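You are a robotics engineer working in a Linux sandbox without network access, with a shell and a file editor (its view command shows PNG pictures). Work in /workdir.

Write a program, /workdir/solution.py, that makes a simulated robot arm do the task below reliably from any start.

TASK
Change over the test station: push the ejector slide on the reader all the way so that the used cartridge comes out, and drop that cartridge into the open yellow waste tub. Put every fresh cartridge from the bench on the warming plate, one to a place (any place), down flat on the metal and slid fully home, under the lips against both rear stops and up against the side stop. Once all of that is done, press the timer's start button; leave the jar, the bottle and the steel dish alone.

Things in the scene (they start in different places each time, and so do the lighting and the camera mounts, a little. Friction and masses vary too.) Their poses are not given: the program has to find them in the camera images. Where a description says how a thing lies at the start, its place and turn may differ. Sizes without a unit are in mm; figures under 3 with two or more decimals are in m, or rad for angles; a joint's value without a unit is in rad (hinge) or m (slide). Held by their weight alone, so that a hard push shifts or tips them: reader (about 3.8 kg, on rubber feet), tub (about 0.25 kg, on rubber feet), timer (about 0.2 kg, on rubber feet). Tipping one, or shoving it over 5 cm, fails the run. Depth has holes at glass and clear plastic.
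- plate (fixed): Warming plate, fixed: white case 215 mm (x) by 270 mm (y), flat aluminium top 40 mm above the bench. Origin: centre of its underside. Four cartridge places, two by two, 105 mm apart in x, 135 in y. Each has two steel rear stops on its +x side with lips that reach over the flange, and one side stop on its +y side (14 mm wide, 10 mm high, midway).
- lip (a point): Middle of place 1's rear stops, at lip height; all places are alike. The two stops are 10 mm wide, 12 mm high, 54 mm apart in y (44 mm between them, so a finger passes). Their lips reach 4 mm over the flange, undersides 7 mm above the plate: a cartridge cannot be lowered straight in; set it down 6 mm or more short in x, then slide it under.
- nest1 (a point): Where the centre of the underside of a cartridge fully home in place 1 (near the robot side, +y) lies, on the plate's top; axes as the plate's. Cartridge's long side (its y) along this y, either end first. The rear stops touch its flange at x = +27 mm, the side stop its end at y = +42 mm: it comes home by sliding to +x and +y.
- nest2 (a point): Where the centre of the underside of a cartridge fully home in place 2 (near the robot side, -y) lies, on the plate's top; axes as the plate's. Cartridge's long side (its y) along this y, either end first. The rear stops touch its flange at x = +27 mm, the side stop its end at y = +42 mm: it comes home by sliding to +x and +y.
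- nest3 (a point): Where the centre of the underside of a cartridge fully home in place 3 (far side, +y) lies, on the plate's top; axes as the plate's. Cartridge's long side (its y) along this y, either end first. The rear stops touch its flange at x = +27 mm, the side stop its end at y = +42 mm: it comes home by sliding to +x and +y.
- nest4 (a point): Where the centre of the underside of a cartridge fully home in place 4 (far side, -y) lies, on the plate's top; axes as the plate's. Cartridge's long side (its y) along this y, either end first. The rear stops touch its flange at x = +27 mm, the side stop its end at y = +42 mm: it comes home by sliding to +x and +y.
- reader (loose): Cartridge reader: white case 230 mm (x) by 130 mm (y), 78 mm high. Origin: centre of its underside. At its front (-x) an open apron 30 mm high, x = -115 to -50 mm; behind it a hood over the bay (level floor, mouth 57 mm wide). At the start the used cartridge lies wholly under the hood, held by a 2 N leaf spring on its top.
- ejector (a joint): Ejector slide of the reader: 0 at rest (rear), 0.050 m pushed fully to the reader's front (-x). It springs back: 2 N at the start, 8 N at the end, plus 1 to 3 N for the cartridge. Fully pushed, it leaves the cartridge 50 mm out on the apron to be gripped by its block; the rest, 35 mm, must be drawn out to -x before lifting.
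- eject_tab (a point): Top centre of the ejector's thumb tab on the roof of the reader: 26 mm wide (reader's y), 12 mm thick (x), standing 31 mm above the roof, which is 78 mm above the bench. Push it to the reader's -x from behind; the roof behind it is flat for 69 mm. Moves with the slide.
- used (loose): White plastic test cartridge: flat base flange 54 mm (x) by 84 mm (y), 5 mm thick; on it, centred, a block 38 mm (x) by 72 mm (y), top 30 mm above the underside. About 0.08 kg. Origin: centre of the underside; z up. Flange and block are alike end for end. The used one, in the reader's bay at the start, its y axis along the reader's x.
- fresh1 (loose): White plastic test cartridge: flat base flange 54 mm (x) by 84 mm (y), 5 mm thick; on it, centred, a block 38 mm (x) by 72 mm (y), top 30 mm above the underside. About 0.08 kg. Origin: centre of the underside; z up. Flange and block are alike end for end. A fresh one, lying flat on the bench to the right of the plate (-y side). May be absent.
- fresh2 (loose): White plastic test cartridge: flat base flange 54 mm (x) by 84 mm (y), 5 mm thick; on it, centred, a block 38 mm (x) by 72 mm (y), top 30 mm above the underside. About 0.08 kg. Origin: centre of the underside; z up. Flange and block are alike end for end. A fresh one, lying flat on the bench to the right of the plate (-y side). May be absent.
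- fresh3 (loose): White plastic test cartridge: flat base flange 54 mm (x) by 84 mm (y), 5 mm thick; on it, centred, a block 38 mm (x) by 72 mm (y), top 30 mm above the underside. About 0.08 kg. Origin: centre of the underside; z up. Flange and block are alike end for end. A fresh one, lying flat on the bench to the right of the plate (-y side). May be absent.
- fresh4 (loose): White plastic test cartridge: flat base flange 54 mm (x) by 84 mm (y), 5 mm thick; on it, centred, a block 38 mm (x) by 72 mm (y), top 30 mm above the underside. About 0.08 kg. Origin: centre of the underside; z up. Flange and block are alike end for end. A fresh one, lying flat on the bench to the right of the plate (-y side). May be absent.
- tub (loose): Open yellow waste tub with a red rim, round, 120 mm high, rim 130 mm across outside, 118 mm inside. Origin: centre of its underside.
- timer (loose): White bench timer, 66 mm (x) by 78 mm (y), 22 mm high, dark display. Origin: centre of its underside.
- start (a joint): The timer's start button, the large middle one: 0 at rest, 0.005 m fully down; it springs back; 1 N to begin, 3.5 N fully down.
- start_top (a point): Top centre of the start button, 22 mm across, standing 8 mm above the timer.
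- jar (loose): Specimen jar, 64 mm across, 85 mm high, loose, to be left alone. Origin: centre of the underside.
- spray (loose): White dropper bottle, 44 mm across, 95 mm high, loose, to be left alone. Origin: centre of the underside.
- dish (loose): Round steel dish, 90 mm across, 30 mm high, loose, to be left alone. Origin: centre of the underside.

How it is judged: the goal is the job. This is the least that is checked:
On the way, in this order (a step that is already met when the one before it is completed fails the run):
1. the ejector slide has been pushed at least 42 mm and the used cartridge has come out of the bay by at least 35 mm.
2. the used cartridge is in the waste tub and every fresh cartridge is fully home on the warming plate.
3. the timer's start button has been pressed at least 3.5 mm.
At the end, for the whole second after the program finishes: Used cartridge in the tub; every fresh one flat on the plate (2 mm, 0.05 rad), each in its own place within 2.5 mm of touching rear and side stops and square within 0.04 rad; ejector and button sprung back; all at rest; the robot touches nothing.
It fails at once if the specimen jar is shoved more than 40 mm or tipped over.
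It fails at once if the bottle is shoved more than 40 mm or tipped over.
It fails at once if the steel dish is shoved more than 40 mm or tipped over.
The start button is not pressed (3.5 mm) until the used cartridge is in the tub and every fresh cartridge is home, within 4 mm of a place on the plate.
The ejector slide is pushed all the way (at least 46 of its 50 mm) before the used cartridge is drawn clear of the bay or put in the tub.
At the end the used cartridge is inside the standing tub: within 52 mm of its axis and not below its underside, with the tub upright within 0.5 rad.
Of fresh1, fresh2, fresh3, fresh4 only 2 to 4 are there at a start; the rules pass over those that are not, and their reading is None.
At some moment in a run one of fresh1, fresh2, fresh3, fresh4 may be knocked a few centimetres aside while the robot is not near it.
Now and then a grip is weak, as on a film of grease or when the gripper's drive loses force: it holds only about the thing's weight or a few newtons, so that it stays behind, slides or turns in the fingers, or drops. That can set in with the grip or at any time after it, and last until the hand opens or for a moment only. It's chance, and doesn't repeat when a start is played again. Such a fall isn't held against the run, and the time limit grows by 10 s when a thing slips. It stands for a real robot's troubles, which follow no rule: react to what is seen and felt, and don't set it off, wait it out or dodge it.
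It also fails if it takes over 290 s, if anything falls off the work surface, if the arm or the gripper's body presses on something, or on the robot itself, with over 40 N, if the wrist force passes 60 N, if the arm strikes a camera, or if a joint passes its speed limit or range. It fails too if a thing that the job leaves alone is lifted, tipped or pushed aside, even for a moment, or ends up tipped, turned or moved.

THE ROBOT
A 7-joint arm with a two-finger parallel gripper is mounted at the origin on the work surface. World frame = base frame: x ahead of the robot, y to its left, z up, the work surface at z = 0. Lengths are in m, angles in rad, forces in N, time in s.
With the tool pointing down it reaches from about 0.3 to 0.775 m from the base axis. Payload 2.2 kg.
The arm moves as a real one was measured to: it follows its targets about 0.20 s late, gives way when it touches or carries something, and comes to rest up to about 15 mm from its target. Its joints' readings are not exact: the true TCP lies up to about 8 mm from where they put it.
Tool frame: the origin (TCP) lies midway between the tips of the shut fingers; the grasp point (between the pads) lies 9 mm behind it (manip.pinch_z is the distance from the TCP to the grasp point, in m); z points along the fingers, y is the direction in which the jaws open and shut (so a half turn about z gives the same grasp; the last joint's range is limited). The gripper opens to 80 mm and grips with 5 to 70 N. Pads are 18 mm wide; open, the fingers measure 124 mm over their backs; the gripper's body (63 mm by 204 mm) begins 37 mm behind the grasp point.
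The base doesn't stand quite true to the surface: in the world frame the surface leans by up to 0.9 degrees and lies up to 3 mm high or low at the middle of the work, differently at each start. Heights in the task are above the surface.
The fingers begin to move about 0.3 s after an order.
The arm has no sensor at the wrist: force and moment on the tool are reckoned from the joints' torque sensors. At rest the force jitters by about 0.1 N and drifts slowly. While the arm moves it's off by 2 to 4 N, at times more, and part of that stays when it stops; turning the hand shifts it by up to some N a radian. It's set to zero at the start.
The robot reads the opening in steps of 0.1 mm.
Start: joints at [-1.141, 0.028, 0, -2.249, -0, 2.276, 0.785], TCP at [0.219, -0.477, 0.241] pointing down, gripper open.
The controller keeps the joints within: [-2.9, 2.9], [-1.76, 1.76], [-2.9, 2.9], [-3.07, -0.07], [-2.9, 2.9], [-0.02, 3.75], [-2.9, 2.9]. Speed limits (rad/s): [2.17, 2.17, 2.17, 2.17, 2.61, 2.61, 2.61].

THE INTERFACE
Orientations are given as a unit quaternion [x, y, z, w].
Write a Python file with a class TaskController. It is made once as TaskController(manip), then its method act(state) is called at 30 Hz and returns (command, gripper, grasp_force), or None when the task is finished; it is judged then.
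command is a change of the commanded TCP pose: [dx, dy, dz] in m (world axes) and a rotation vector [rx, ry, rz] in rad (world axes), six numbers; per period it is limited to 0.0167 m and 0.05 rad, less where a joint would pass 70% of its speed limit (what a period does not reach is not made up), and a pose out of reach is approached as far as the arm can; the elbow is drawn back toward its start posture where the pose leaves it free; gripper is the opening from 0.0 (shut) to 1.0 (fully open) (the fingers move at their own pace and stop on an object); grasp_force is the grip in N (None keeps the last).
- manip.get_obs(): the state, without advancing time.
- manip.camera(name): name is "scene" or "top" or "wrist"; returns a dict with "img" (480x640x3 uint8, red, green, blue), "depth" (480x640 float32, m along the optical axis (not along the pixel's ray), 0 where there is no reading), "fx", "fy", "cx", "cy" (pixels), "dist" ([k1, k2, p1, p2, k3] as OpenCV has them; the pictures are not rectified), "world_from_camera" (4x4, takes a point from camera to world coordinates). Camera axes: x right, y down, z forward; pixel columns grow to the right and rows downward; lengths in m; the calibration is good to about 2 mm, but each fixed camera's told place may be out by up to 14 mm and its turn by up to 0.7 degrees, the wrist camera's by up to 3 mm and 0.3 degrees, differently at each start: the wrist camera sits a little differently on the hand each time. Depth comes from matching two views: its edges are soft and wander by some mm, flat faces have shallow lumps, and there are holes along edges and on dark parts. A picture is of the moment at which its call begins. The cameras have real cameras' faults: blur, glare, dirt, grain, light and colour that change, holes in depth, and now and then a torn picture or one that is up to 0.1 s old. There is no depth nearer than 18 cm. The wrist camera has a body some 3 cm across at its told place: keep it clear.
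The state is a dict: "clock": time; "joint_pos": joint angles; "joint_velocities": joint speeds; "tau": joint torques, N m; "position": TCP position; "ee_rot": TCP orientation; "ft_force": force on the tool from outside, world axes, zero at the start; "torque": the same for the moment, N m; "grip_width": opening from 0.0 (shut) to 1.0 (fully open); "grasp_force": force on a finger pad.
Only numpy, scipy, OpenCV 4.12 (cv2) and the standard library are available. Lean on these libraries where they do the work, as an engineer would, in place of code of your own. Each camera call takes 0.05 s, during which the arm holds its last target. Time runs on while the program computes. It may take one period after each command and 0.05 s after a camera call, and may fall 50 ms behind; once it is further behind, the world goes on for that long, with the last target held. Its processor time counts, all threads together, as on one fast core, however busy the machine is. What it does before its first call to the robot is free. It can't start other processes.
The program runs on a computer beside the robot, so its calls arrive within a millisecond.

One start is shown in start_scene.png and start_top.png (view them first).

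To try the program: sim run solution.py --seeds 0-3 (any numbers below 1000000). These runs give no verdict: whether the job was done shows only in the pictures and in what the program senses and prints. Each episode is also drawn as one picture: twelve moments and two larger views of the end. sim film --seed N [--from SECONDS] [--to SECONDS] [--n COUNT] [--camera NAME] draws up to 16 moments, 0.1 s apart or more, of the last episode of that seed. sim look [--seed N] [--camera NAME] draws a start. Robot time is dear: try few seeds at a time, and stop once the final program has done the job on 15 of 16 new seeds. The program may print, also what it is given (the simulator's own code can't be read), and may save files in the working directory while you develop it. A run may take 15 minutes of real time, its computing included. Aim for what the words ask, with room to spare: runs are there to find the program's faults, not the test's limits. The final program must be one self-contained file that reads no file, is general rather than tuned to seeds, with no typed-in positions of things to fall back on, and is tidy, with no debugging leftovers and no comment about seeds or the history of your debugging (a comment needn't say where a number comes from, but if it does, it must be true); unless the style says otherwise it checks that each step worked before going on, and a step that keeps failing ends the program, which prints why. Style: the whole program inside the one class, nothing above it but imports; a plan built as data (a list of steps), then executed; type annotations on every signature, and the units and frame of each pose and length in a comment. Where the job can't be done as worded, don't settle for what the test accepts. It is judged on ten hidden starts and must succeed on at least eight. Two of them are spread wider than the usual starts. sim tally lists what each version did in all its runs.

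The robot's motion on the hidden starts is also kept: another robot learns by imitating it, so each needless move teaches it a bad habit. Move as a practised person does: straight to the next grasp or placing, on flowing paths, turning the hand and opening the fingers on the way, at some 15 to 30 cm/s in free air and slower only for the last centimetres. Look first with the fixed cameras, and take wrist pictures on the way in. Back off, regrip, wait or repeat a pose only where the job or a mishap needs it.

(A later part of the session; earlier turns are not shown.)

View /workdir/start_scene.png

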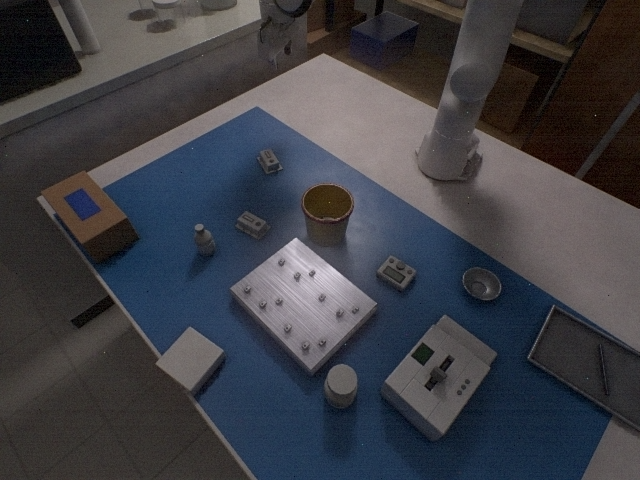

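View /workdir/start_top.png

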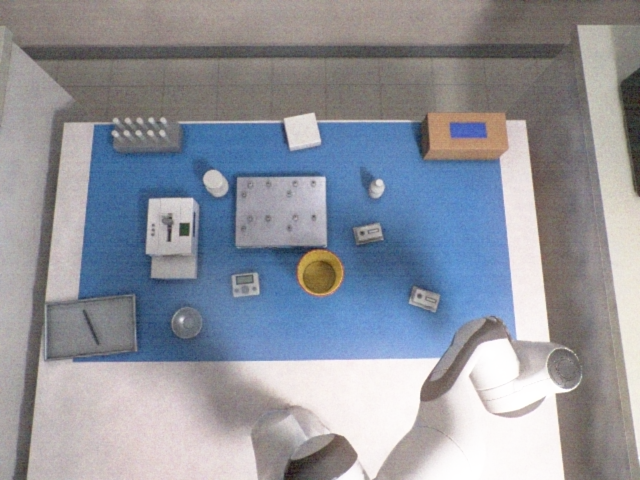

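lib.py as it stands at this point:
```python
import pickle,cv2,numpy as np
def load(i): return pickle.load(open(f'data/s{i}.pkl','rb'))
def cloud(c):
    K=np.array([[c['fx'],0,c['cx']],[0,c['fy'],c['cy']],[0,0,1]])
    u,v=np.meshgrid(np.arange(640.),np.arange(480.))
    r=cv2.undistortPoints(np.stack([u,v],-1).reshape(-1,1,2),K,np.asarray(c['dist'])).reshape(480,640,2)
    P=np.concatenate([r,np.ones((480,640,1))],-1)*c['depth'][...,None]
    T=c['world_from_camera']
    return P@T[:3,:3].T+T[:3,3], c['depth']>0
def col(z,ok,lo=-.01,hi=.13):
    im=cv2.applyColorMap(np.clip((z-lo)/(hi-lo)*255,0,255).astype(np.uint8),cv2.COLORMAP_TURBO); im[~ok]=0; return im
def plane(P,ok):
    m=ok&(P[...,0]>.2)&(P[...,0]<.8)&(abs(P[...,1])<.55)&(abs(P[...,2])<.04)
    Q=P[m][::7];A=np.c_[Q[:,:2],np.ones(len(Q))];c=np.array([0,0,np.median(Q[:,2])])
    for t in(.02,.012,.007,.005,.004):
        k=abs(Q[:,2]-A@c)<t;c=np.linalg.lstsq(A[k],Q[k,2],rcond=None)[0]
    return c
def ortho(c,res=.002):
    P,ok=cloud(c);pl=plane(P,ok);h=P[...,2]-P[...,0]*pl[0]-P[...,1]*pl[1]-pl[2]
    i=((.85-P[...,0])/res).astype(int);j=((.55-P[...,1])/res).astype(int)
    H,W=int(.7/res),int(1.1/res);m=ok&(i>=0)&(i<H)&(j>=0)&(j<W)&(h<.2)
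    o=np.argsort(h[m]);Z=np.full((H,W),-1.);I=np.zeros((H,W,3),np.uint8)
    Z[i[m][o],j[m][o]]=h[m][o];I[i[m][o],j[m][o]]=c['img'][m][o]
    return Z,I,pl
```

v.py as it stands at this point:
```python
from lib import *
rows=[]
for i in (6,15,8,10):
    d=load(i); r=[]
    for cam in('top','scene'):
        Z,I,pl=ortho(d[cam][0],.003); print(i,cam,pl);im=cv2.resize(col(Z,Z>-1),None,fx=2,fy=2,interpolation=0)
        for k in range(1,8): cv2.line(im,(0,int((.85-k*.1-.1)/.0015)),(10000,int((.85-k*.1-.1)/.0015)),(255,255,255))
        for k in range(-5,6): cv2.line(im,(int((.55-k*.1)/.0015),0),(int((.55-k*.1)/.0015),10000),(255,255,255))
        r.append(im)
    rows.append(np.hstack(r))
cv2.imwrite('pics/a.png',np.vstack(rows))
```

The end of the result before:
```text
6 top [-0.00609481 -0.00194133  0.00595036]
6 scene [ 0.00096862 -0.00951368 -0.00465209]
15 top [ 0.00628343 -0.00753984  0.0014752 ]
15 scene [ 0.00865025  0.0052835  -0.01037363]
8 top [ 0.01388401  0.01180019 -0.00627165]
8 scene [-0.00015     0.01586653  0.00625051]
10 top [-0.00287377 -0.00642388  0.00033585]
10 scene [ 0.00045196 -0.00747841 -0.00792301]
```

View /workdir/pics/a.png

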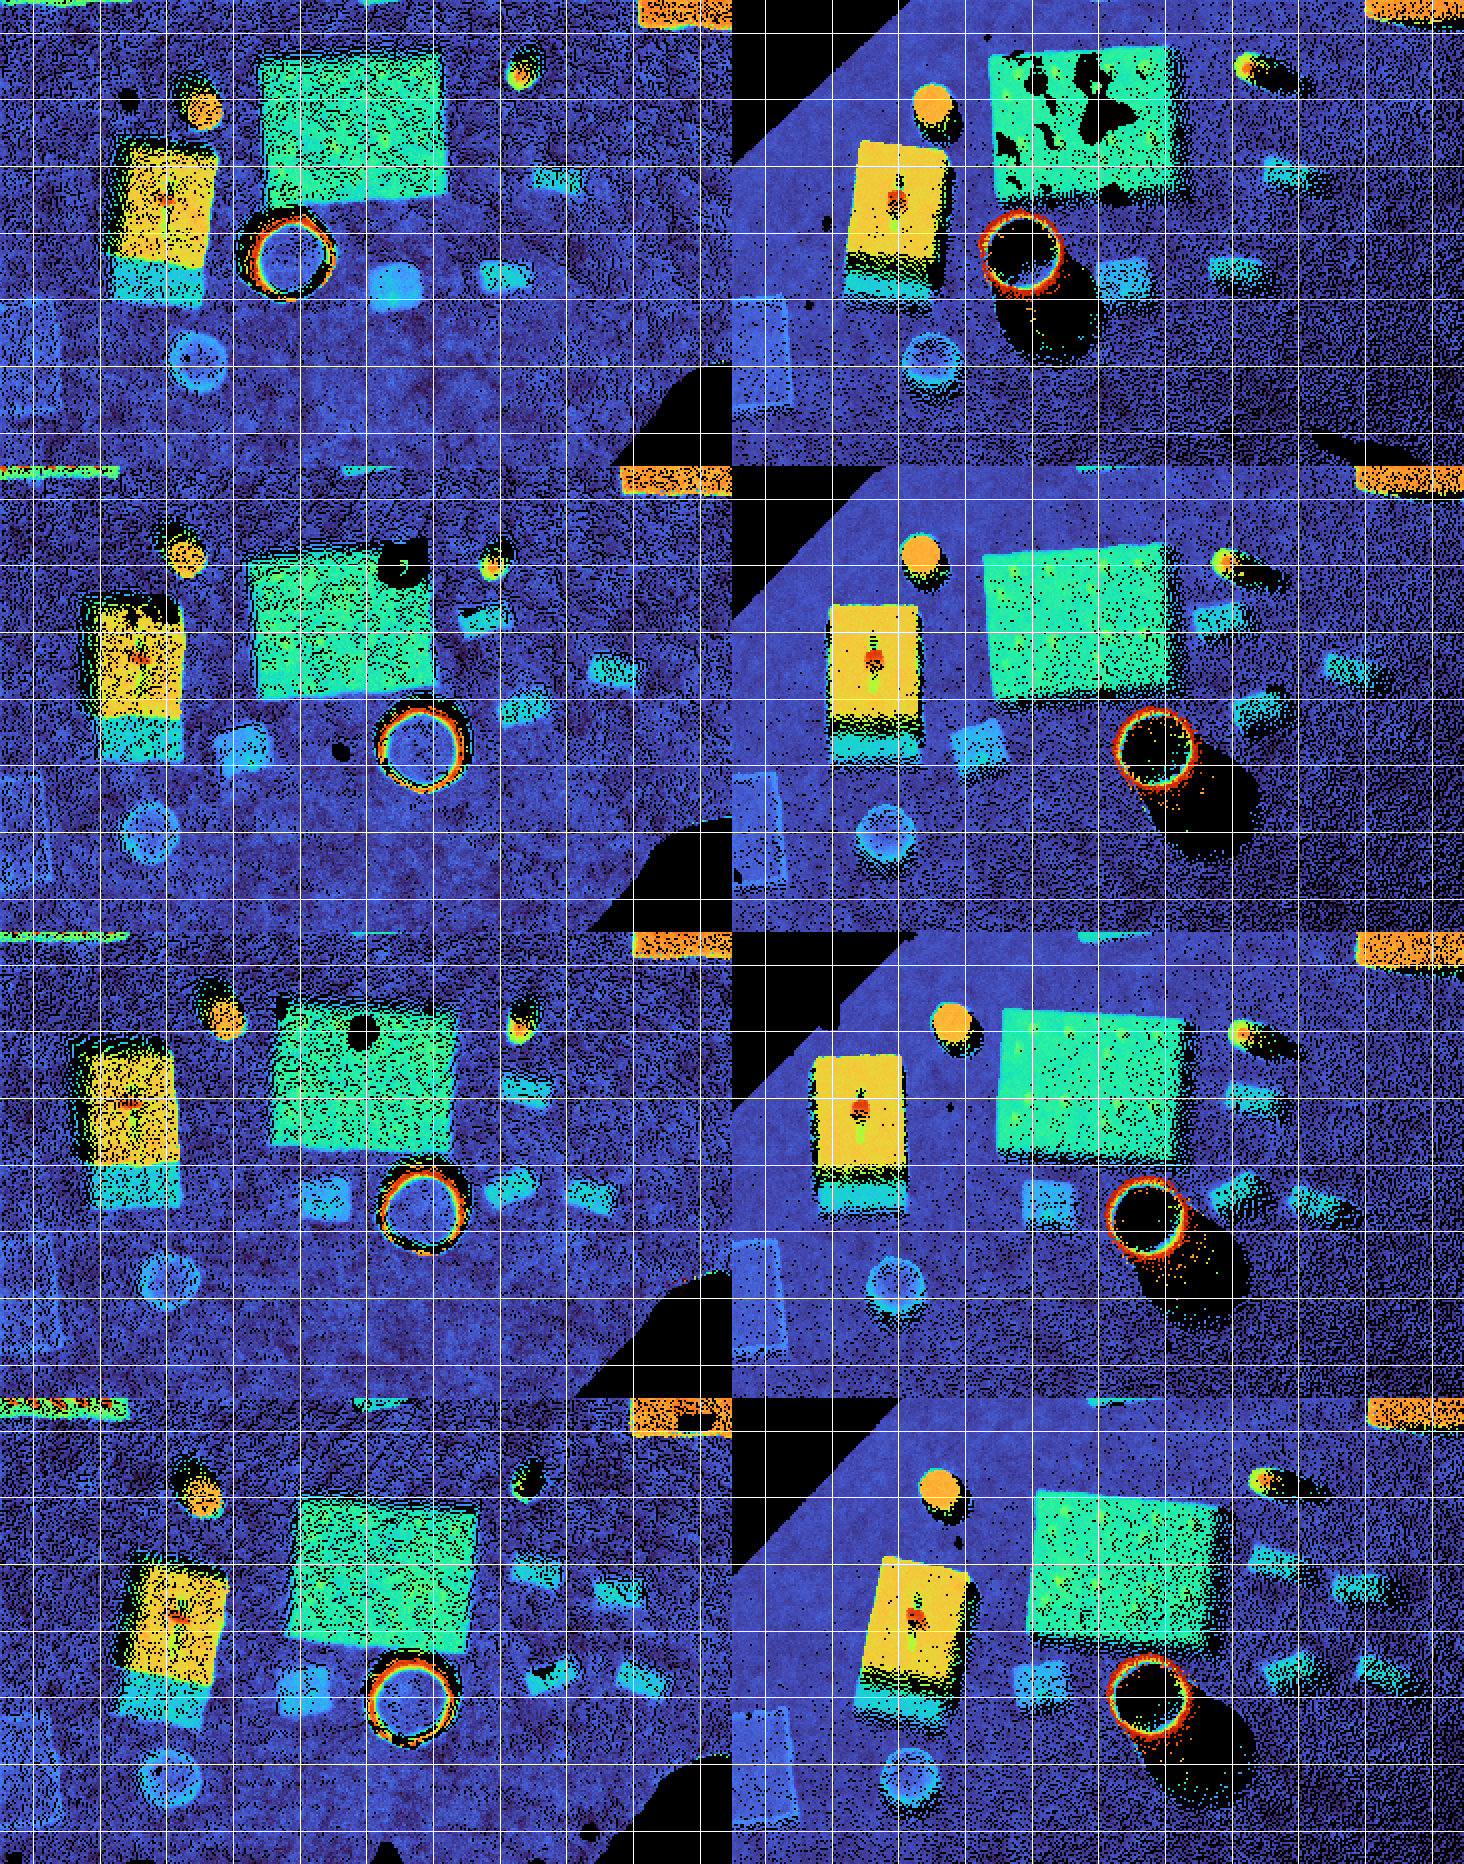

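```bash
cd /workdir; cat > v.py <<'E'
from lib import *
d=load(0)
Z,I,pl=ortho(d['scene'][0],.003);Z2,_,_=ortho(d['top'][0],.003)
for Z in(Z,Z2):
  m=cv2.morphologyEx((cv2.dilate(Z,np.ones((2,2)))>.016).astype(np.uint8),cv2.MORPH_OPEN,np.ones((3,3)))
  n,l,s,c=cv2.connectedComponentsWithStats(m)
  for k in range(1,n):
    if s[k,4]>80: print(round(.85-c[k,1]*.003,3),round(.55-c[k,0]*.003,3),s[k,4],round(np.percentile(Z[l==k],70),3))
  print()
ims=[load(i)['wrist'][0]['img'][310:460,150:510,::-1] for i in range(16)]
cv2.imwrite('pics/a.png',np.vstack([np.hstack(ims[k:k+4]) for k in range(0,16,4)]))
E
python3 v.py
```

View /workdir/pics/a.png

```text
0.843 -0.019 177 0.034
0.824 -0.468 929 0.09
0.722 0.237 393 0.085
0.609 0.01 6834 0.04
0.71 -0.242 187 0.068
0.539 0.31 3564 0.078
0.562 -0.192 389 0.029
0.541 -0.335 371 0.029
0.446 -0.383 343 0.029
0.435 -0.035 584 0.023
0.448 -0.185 376 0.029
0.394 0.132 802 0.113
0.287 0.299 465 0.021

0.83 -0.475 686 0.09
0.736 0.235 375 0.082
0.63 0.014 6787 0.041
0.722 -0.248 188 0.065
0.553 0.309 3469 0.077
0.58 -0.19 343 0.028
0.558 -0.34 394 0.031
0.426 0.158 647 0.091
0.459 -0.387 379 0.03
0.449 -0.036 592 0.024
0.462 -0.185 376 0.029
0.401 0.091 127 0.038
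0.319 0.302 481 0.021
```

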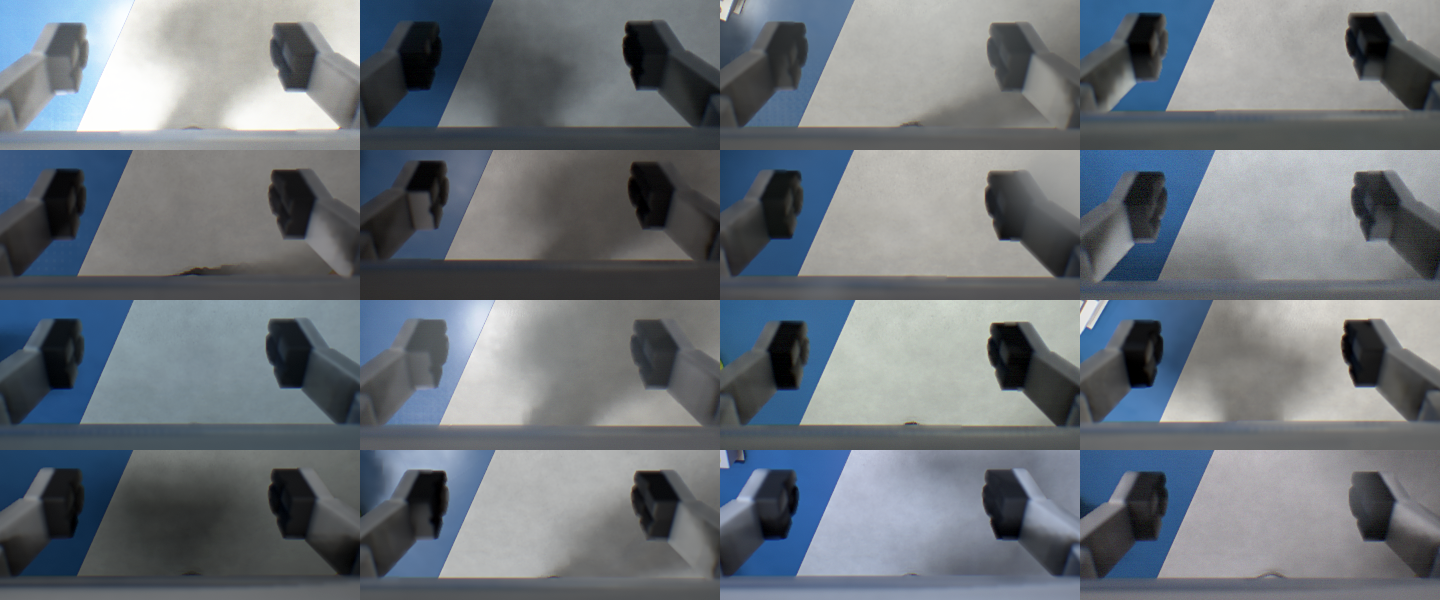

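```bash
cd /workdir; cat > ex.py <<'E'
import numpy as np, pickle
from scipy.spatial.transform import Rotation as R
class TaskController:
    def __init__(s,m):
        s.m=m;s.g=s.run();s.log=[];s.pics=[];s.grip=1.
    def act(s,st):
        s.st=st
        try: c=next(s.g)
        except StopIteration:
            pickle.dump((s.log,s.pics),open('/workdir/data/ex.pkl','wb'));return None
        s.log.append((st,s.p.copy(),s.yaw))
        return c,s.grip,30.
    def go(s,p,yaw,T,hold=.8):
        p0=s.p.copy();y0=s.yaw;n=int(T*30);p=np.array(p)
        for i in range(1,n+1):
            t=i/n;u=t*t*(3-2*t);q=p0+(p-p0)*u;y=y0+(yaw-y0)*u
            c=np.r_[q-s.p,0,0,y-s.yaw];s.p=q;s.yaw=y;yield c
        for i in range(int(hold*30)): yield np.zeros(6)
    def pic(s,name):
        s.pics.append((name,s.st,s.m.camera('wrist'),s.m.get_obs()))
    def run(s):
        s.p=s.st['position'].copy();M=R.from_quat(s.st['ee_rot']).as_matrix();s.yaw=np.arctan2(M[1,0],M[0,0])
        h=np.pi/2
        yield from s.go([.55,-.335,.16],-h,1.8);s.pic('cart')
        yield from s.go([.55,-.335,.08],-h,.8);s.pic('cartlow')
        yield from s.go([.55,-.335,.16],0,1.6);s.pic('cart0')
        yield from s.go([.44,-.035,.16],0,1.6);s.pic('timer')
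        yield from s.go([.56,.31,.22],0,2);s.pic('reader')
        yield from s.go([.47,.31,.17],0,1);s.pic('reader2')
        yield from s.go([.62,.0,.19],0,2);s.pic('plate')
        yield from s.go([.67,-.06,.13],-h,2);s.pic('plate2')
        s.grip=0
        yield from s.go([.65,.0,.07],-h,1.2);s.pic('plate3')
        while s.st['ft_force'][2]<18 and s.p[2]>0:
            s.p[2]-=.0004;yield np.array([0,0,-.0004,0,0,0])
        yield from s.go(s.p+[0,0,.003],-h,.3)
        yield from s.go(s.p+[0,0,.06],-h,1)
        for d in([.002,0,0],[.002,0,0],[-.002,0,0],[-.005,0,0],[0,.002,0],[0,.005,0],[0,-.005,0]):
            yield from s.go(s.p+d,-h,.2,.6)
E
sim run ex.py --seeds 0
cat >> lib.py <<'E'
def plot(series,path,W=1500,Hh=220):
    out=[]
    for name,t,ys in series:
        im=np.full((Hh,W,3),255,np.uint8);ys=np.array(ys).reshape(len(t),-1);lo,hi=ys.min(),ys.max()+1e-9
        X=(t-t[0])/(t[-1]-t[0])*(W-60)+50
        for s in range(int(t[0])+1,int(t[-1])+1):
            x=int(np.interp(s,t,X));cv2.line(im,(x,0),(x,Hh),(230,230,230));cv2.putText(im,str(s),(x,Hh-2),0,.35,(0,0,0))
        Y=lambda v:Hh-12-(v-lo)/(hi-lo)*(Hh-24)
        for v in np.linspace(lo,hi,6): cv2.putText(im,'%.1f'%v,(0,int(Y(v))+4),0,.4,(0,0,0))
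        cv2.line(im,(50,int(Y(0))),(W,int(Y(0))),(150,150,150))
        for k in range(ys.shape[1]): cv2.polylines(im,[np.c_[X,Y(ys[:,k])].astype(np.int32)],False,[(0,0,255),(0,160,0),(255,0,0),(0,0,0)][k%4],1,cv2.LINE_AA)
        cv2.putText(im,name,(60,14),0,.5,(0,0,0));out.append(im)
    cv2.imwrite(path,np.vstack(out))
E
cat > v.py <<'E'
from lib import *
from scipy.spatial.transform import Rotation as R
log,pics=pickle.load(open('data/ex.pkl','rb'))
t=np.array([l[0]['clock'] for l in log]);p=np.array([l[0]['position'] for l in log]);c=np.array([l[1] for l in log]);F=np.array([l[0]['ft_force'] for l in log])
cd=np.c_[[np.interp(t-.2,t,c[:,k]) for k in range(3)]].T
yaw=np.interp(t-.2,t,[l[2] for l in log])
er=np.array([(R.from_quat(l[0]['ee_rot'])*(R.from_euler('z',y)*R.from_quat([1,0,0,0])).inv()).as_rotvec() for l,y in zip(log,yaw)])
plot([('pos',t,p*1e3),('err vs delayed mm',t,(p-cd)*1e3),('rot err deg',t,np.degrees(er)),('F',t,F),('grip',t,[l[0]['grip_width']*80 for l in log])],'pics/a.png')
ims=[q[2]['img'][...,::-1] for q in pics]
cv2.imwrite('pics/b.png',np.vstack([np.hstack(ims[k:k+3]) for k in (0,3,6)]))
ims=[]
for q in pics:
    P,ok=cloud(q[2]);ims.append(col(P[...,2],ok));print(q[0],q[1]['clock'],q[3]['clock'])
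cv2.imwrite('pics/c.png',np.vstack([np.hstack(ims[k:k+3]) for k in (0,3,6)]))
E
python3 v.py
```

View /workdir/pics/a.png

View /workdir/pics/b.png

View /workdir/pics/c.png

```text
seed 0: ran (36.08 s)
  peaks (forces smoothed over 0.04 s; joint_speed as a share of its limit): {'wrist_N': 21.77, 'joint_speed': 0.53}
seed 0 drawn, picture: /workdir/pics/film_17_0.png
1 run
cart 2.6 2.65
cartlow 4.25 4.3
cart0 6.7 6.75
timer 9.15 9.2
reader 12.0 12.05
reader2 13.85 13.9
plate 16.7 16.75
plate2 19.55 19.6
plate3 21.6 21.65
```

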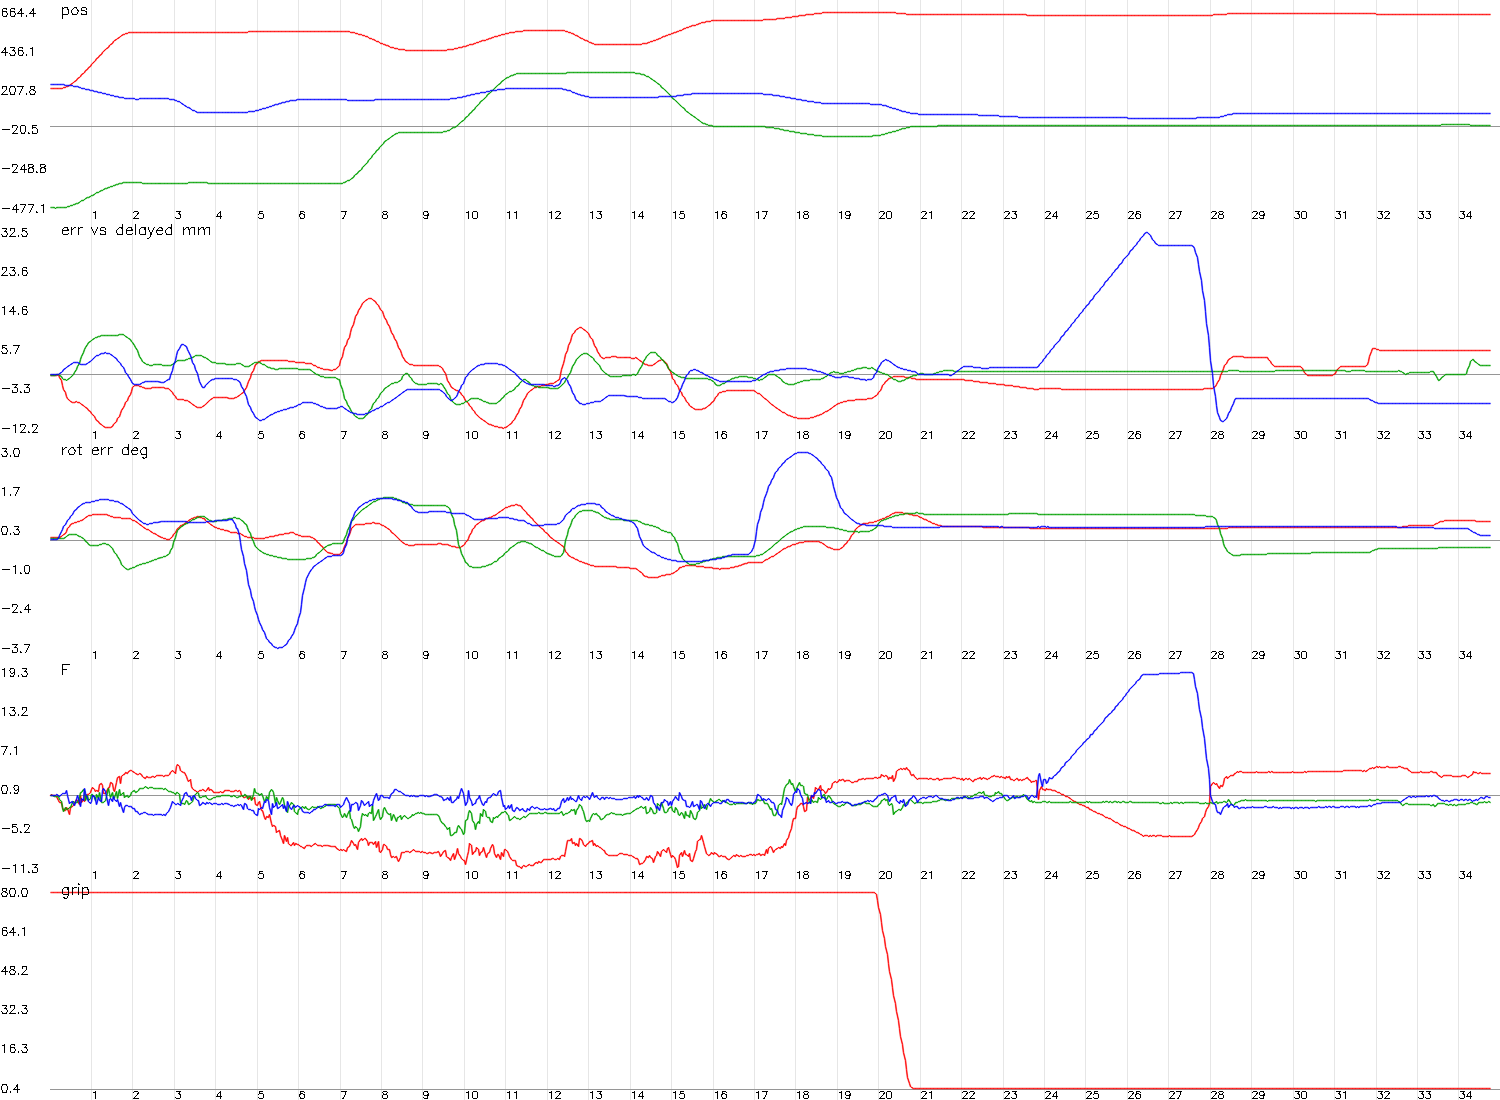

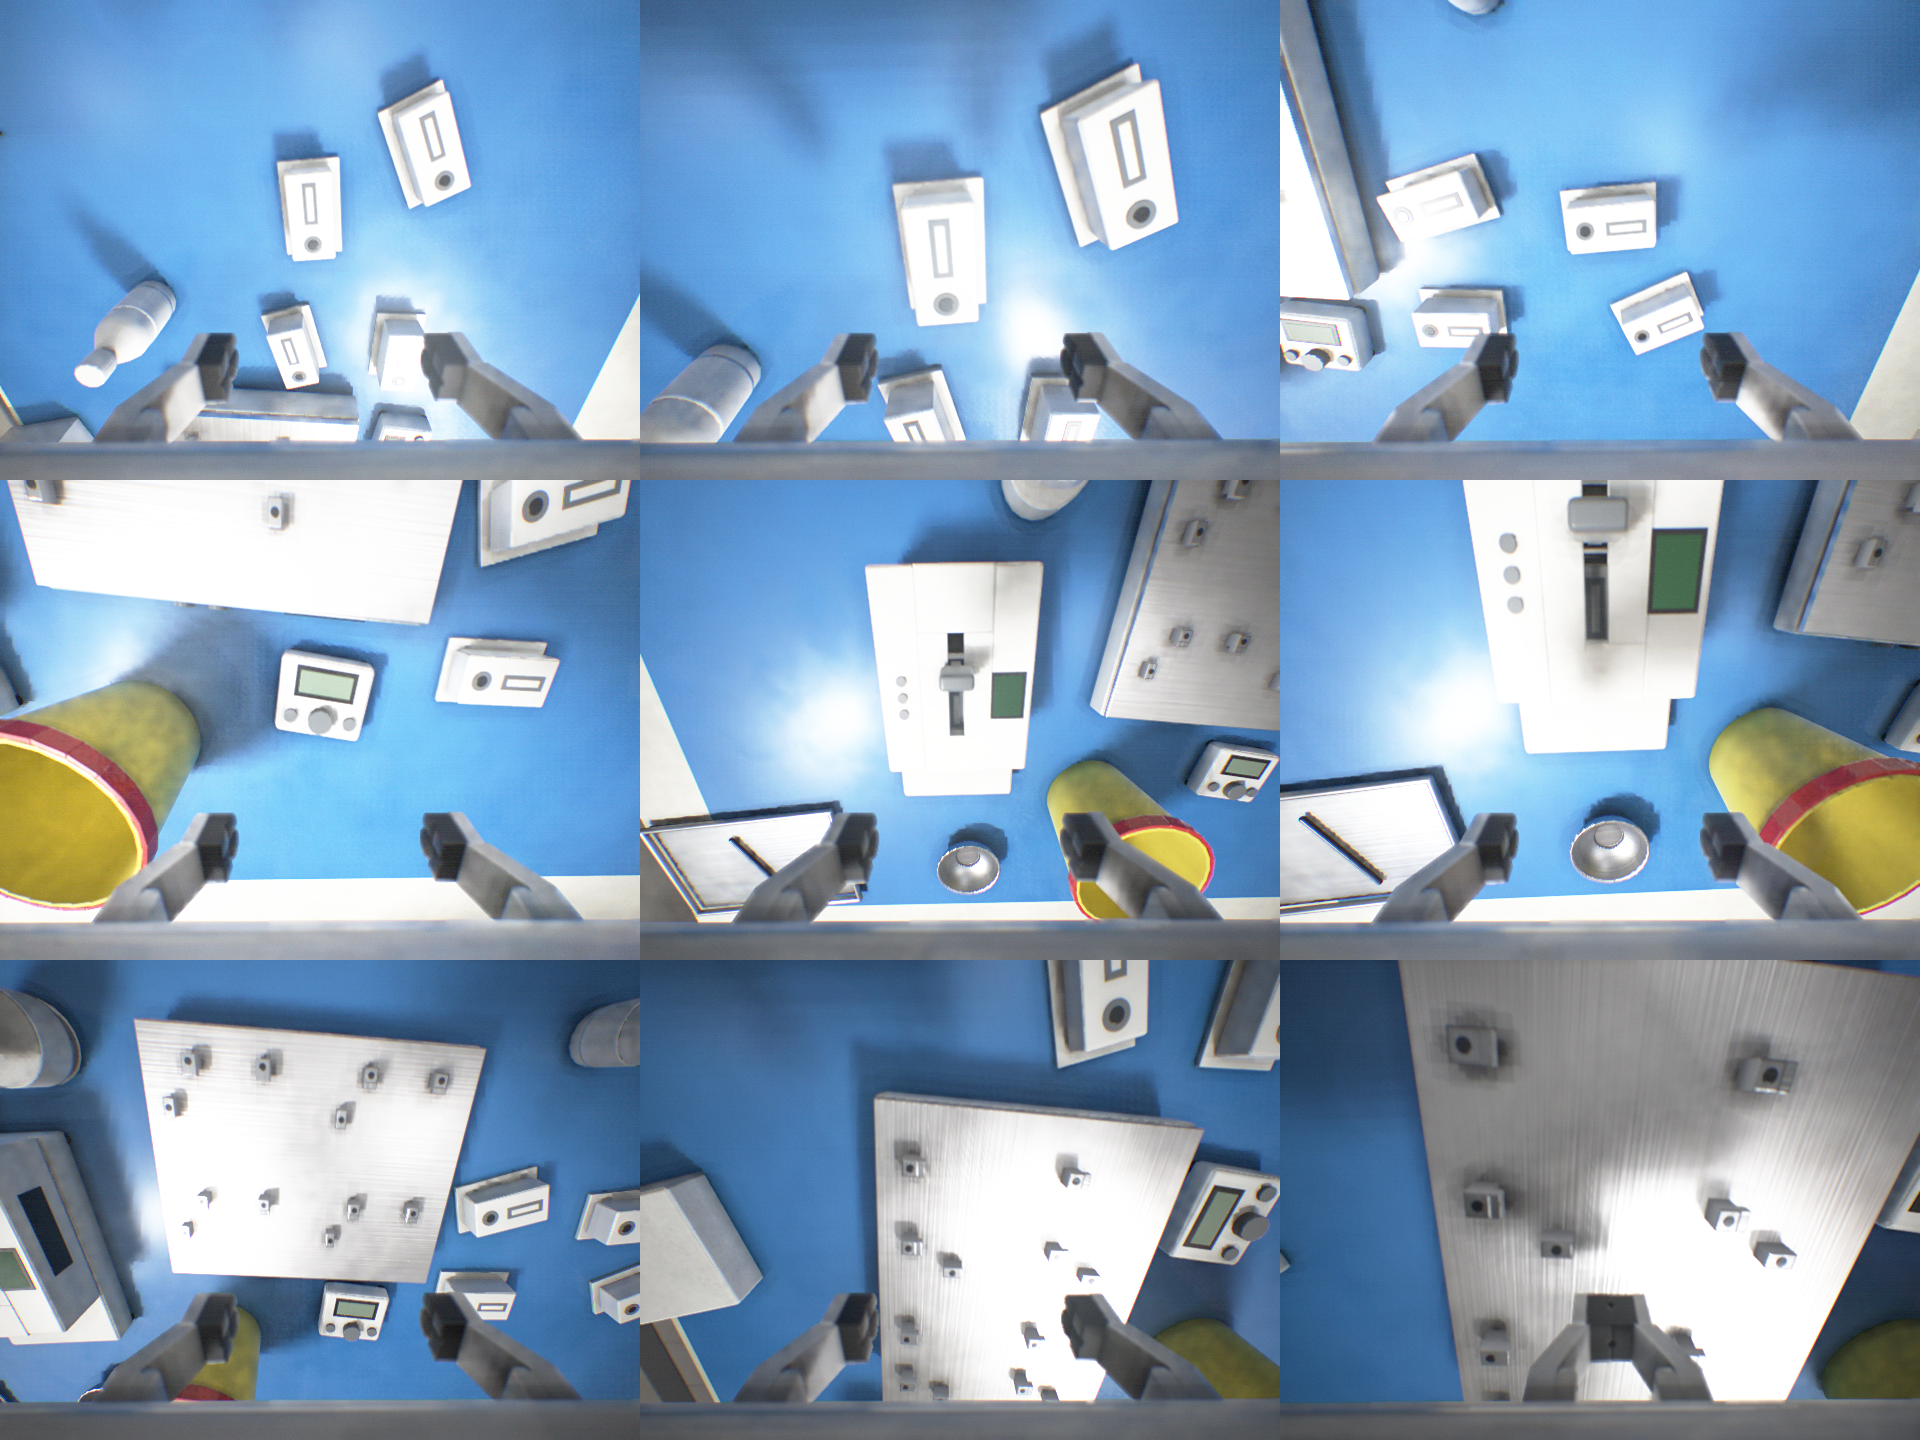

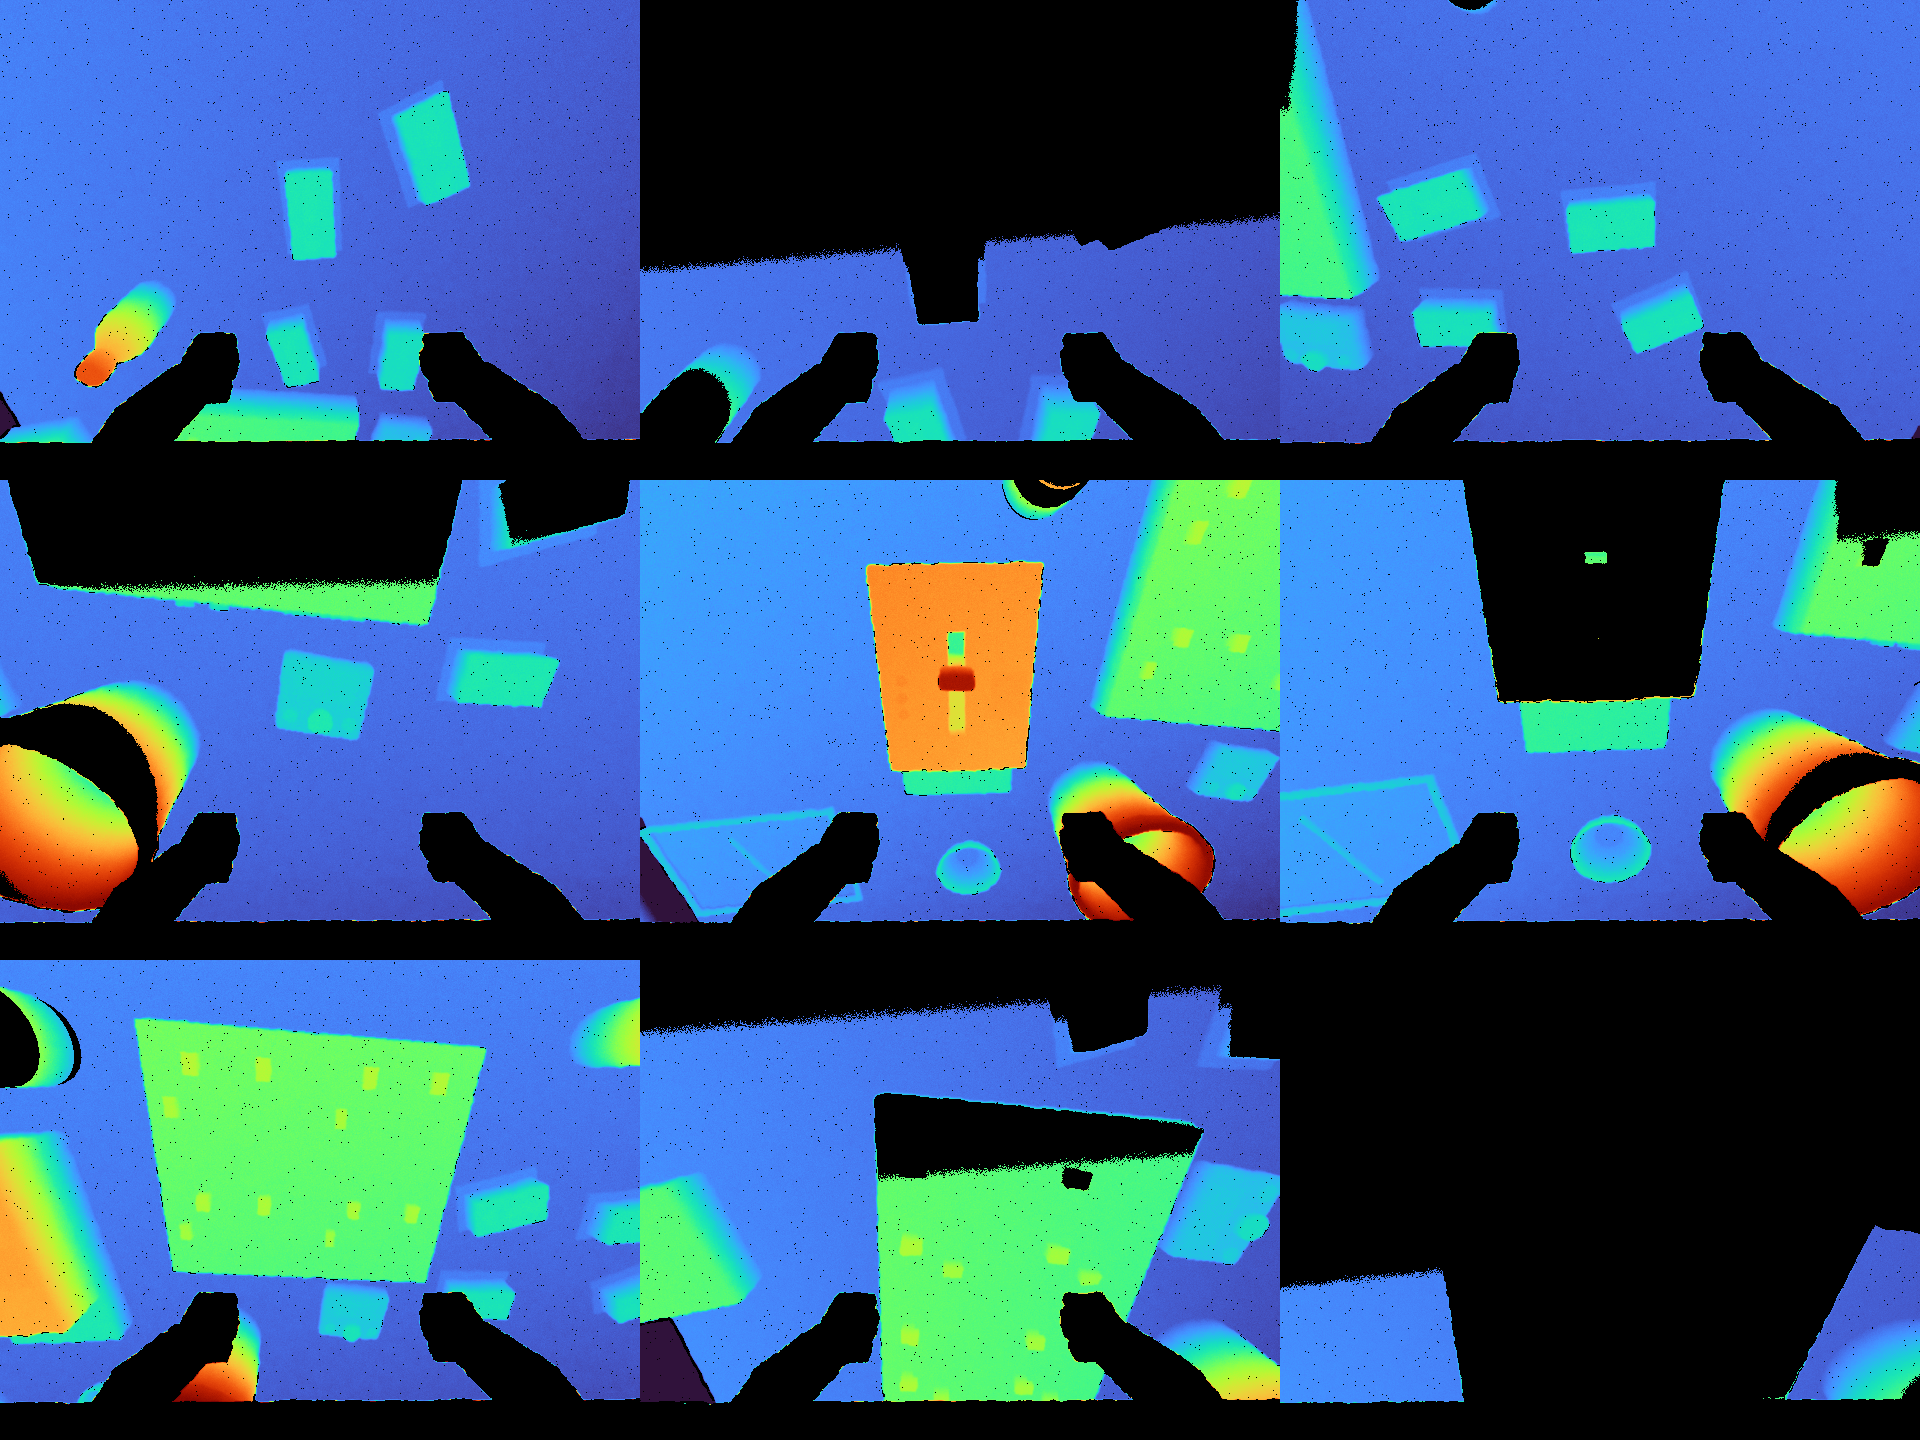

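```bash
cd /workdir; cat >> lib.py <<'E'
from scipy.spatial.transform import Rotation as R
DH=[(0,.333,0),(0,0,-np.pi/2),(0,.316,np.pi/2),(.0825,0,np.pi/2),(-.0825,.384,-np.pi/2),(0,0,np.pi/2),(.088,0,np.pi/2)]
def fk(q):
    T=np.eye(4);Z=[];O=[]
    for (a,d,al),t in zip(DH,q):
        ca,sa,c,s=np.cos(al),np.sin(al),np.cos(t),np.sin(t)
        T=T@np.array([[c,-s,0,a],[s*ca,c*ca,-sa,-d*sa],[s*sa,c*sa,ca,d*ca],[0,0,0,1]]);Z.append(T[:3,2]);O.append(T[:3,3])
    p=T[:3,3]+T[:3,2]*(.107+.1122);Z=np.array(Z)
    return p,np.vstack([np.cross(Z,p-np.array(O)).T,Z.T])
E
cat > v.py <<'E'
from lib import *
np.set_printoptions(precision=4,suppress=True,linewidth=150)
log,pics=pickle.load(open('data/ex.pkl','rb'))
t=np.array([l[0]['clock'] for l in log]);p=np.array([l[0]['position'] for l in log]);c=np.array([l[1] for l in log]);q=np.array([l[0]['joint_pos'] for l in log]);qd=np.array([l[0]['joint_velocities'] for l in log])
print(fk(q[0])[0]-p[0],fk(q[400])[0]-p[400])
J=np.array([fk(x)[1] for x in q])
m=t<23.3
for tau in(.033,.067,.1,.133,.2):
    cd=np.c_[[np.interp(t-tau,t,c[:,k]) for k in range(3)]].T;yaw=np.interp(t-tau,t,[l[2] for l in log])
    er=np.array([(R.from_euler('z',y)*R.from_quat([1,0,0,0])*R.from_quat(l[0]['ee_rot']).inv()).as_rotvec() for l,y in zip(log,yaw)])
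    e=np.c_[cd-p,er]
    v=np.gradient(q,t,axis=0);a=np.gradient(v,t,axis=0)
    s=np.zeros_like(q)
    for i in range(1,len(t)): s[i]=np.clip(s[i-1]+(q[i]-q[i-1])/.0005,-1,1)
    W=np.array([1,1,1,.3,.3,.3])
    A=np.concatenate([J*s[:,None],J*v[:,None],J*a[:,None],J],2)*W[None,:,None]
    x=np.linalg.lstsq(A[m].reshape(-1,28),(e*W)[m].ravel(),rcond=1e-4)[0]
    r=(e*W-A@x)
    print(tau,r[m].std(0));print(x.reshape(4,7))
    if tau==.067: rr=r
plot([('res',t[m],rr[m,:3]*1e3),('q',t[m],q[m][:,[2,4]]),('s',t[m],s[m][:,:4])],'pics/a.png')
k=np.where((t>2.6)&(t<3.9))[0];print(np.c_[t[k],c[k,2],p[k,2]])
E
python3 v.py
```

View /workdir/pics/a.png

```text
[-0. -0.  0.] [ 0. -0.  0.]
0.033 [0.0037 0.0021 0.003  0.0021 0.0029 0.0018]
[[ 0.0006  0.002   0.0002  0.0014  0.0063  0.0025  0.0108]
 [ 0.1737  0.2636  0.1685  0.259   0.2495  0.3311  0.1956]
 [ 0.018   0.0209  0.0142  0.0167  0.0126  0.0182  0.013 ]
 [ 0.0056 -0.0051 -0.0055 -0.0007  0.0025  0.0014 -0.    ]]
0.067 [0.0034 0.0018 0.0028 0.0021 0.0028 0.0015]
[[ 0.0006  0.002   0.0003  0.0017  0.0065  0.0032  0.0113]
 [ 0.1409  0.2343  0.1359  0.2281  0.2191  0.2982  0.1618]
 [ 0.0132  0.0155  0.0096  0.0115  0.0079  0.0134  0.0072]
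 [ 0.0055 -0.0049 -0.0053 -0.0002  0.0025  0.0011 -0.0003]]
0.1 [0.0033 0.0017 0.0027 0.002  0.0027 0.0013]
[[ 0.0007  0.002   0.0003  0.0021  0.0068  0.0038  0.0118]
 [ 0.1087  0.2048  0.104   0.1971  0.1875  0.2653  0.1286]
 [ 0.0093  0.0108  0.0062  0.007   0.0041  0.009   0.0024]
 [ 0.0054 -0.0047 -0.0053  0.0001  0.0025  0.0009 -0.0006]]
0.133 [0.0032 0.0016 0.0026 0.002  0.0026 0.0012]
[[ 0.0007  0.002   0.0004  0.0024  0.007   0.0043  0.0123]
 [ 0.0762  0.1742  0.0717  0.1653  0.154   0.2316  0.095 ]
 [ 0.0062  0.0067  0.0036  0.0031  0.0011  0.0051 -0.0015]
 [ 0.0056 -0.0046 -0.0054  0.0004  0.0026  0.0007 -0.0008]]
0.2 [0.0031 0.0015 0.0025 0.0019 0.0024 0.0012]
[[ 0.0008  0.0021  0.0005  0.0029  0.0076  0.0053  0.013 ]
 [ 0.0097  0.1097  0.0058  0.0988  0.0814  0.1611  0.0262]
 [ 0.0028  0.0004  0.0013 -0.0027 -0.0025 -0.0011 -0.0062]
 [ 0.0061 -0.0046 -0.0061  0.0006  0.003   0.0004 -0.0014]]
[[2.6833 0.1584 0.1582]
 [2.7167 0.1566 0.1582]
 [2.75   0.1541 0.1582]
 [2.7833 0.151  0.1582]
 [2.8167 0.1475 0.1581]
 [2.85   0.1436 0.1578]
 [2.8833 0.1393 0.1572]
 [2.9167 0.1347 0.1563]
 [2.95   0.1299 0.1549]
 [2.9833 0.125  0.153 ]
 [3.0167 0.12   0.1506]
 [3.05   0.115  0.1478]
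 [3.0833 0.1101 0.1444]
 [3.1167 0.1053 0.1406]
 [3.15   0.1007 0.1364]
 [3.1833 0.0964 0.1317]
 [3.2167 0.0925 0.1268]
 [3.25   0.089  0.1217]
 [3.2833 0.0859 0.1164]
 [3.3167 0.0834 0.1111]
 [3.35   0.0816 0.1059]
 [3.3833 0.0804 0.1009]
 [3.4167 0.08   0.0961]
 [3.45   0.08   0.0918]
 [3.4833 0.08   0.0879]
 [3.5167 0.08   0.0845]
 [3.55   0.08   0.0818]
 [3.5833 0.08   0.0797]
 [3.6167 0.08   0.0783]
 [3.65   0.08   0.0775]
 [3.6833 0.08   0.0771]
 [3.7167 0.08   0.0771]
 [3.75   0.08   0.0774]
 [3.7833 0.08   0.0778]
 [3.8167 0.08   0.0781]
 [3.85   0.08   0.0784]
 [3.8833 0.08   0.0787]]
```

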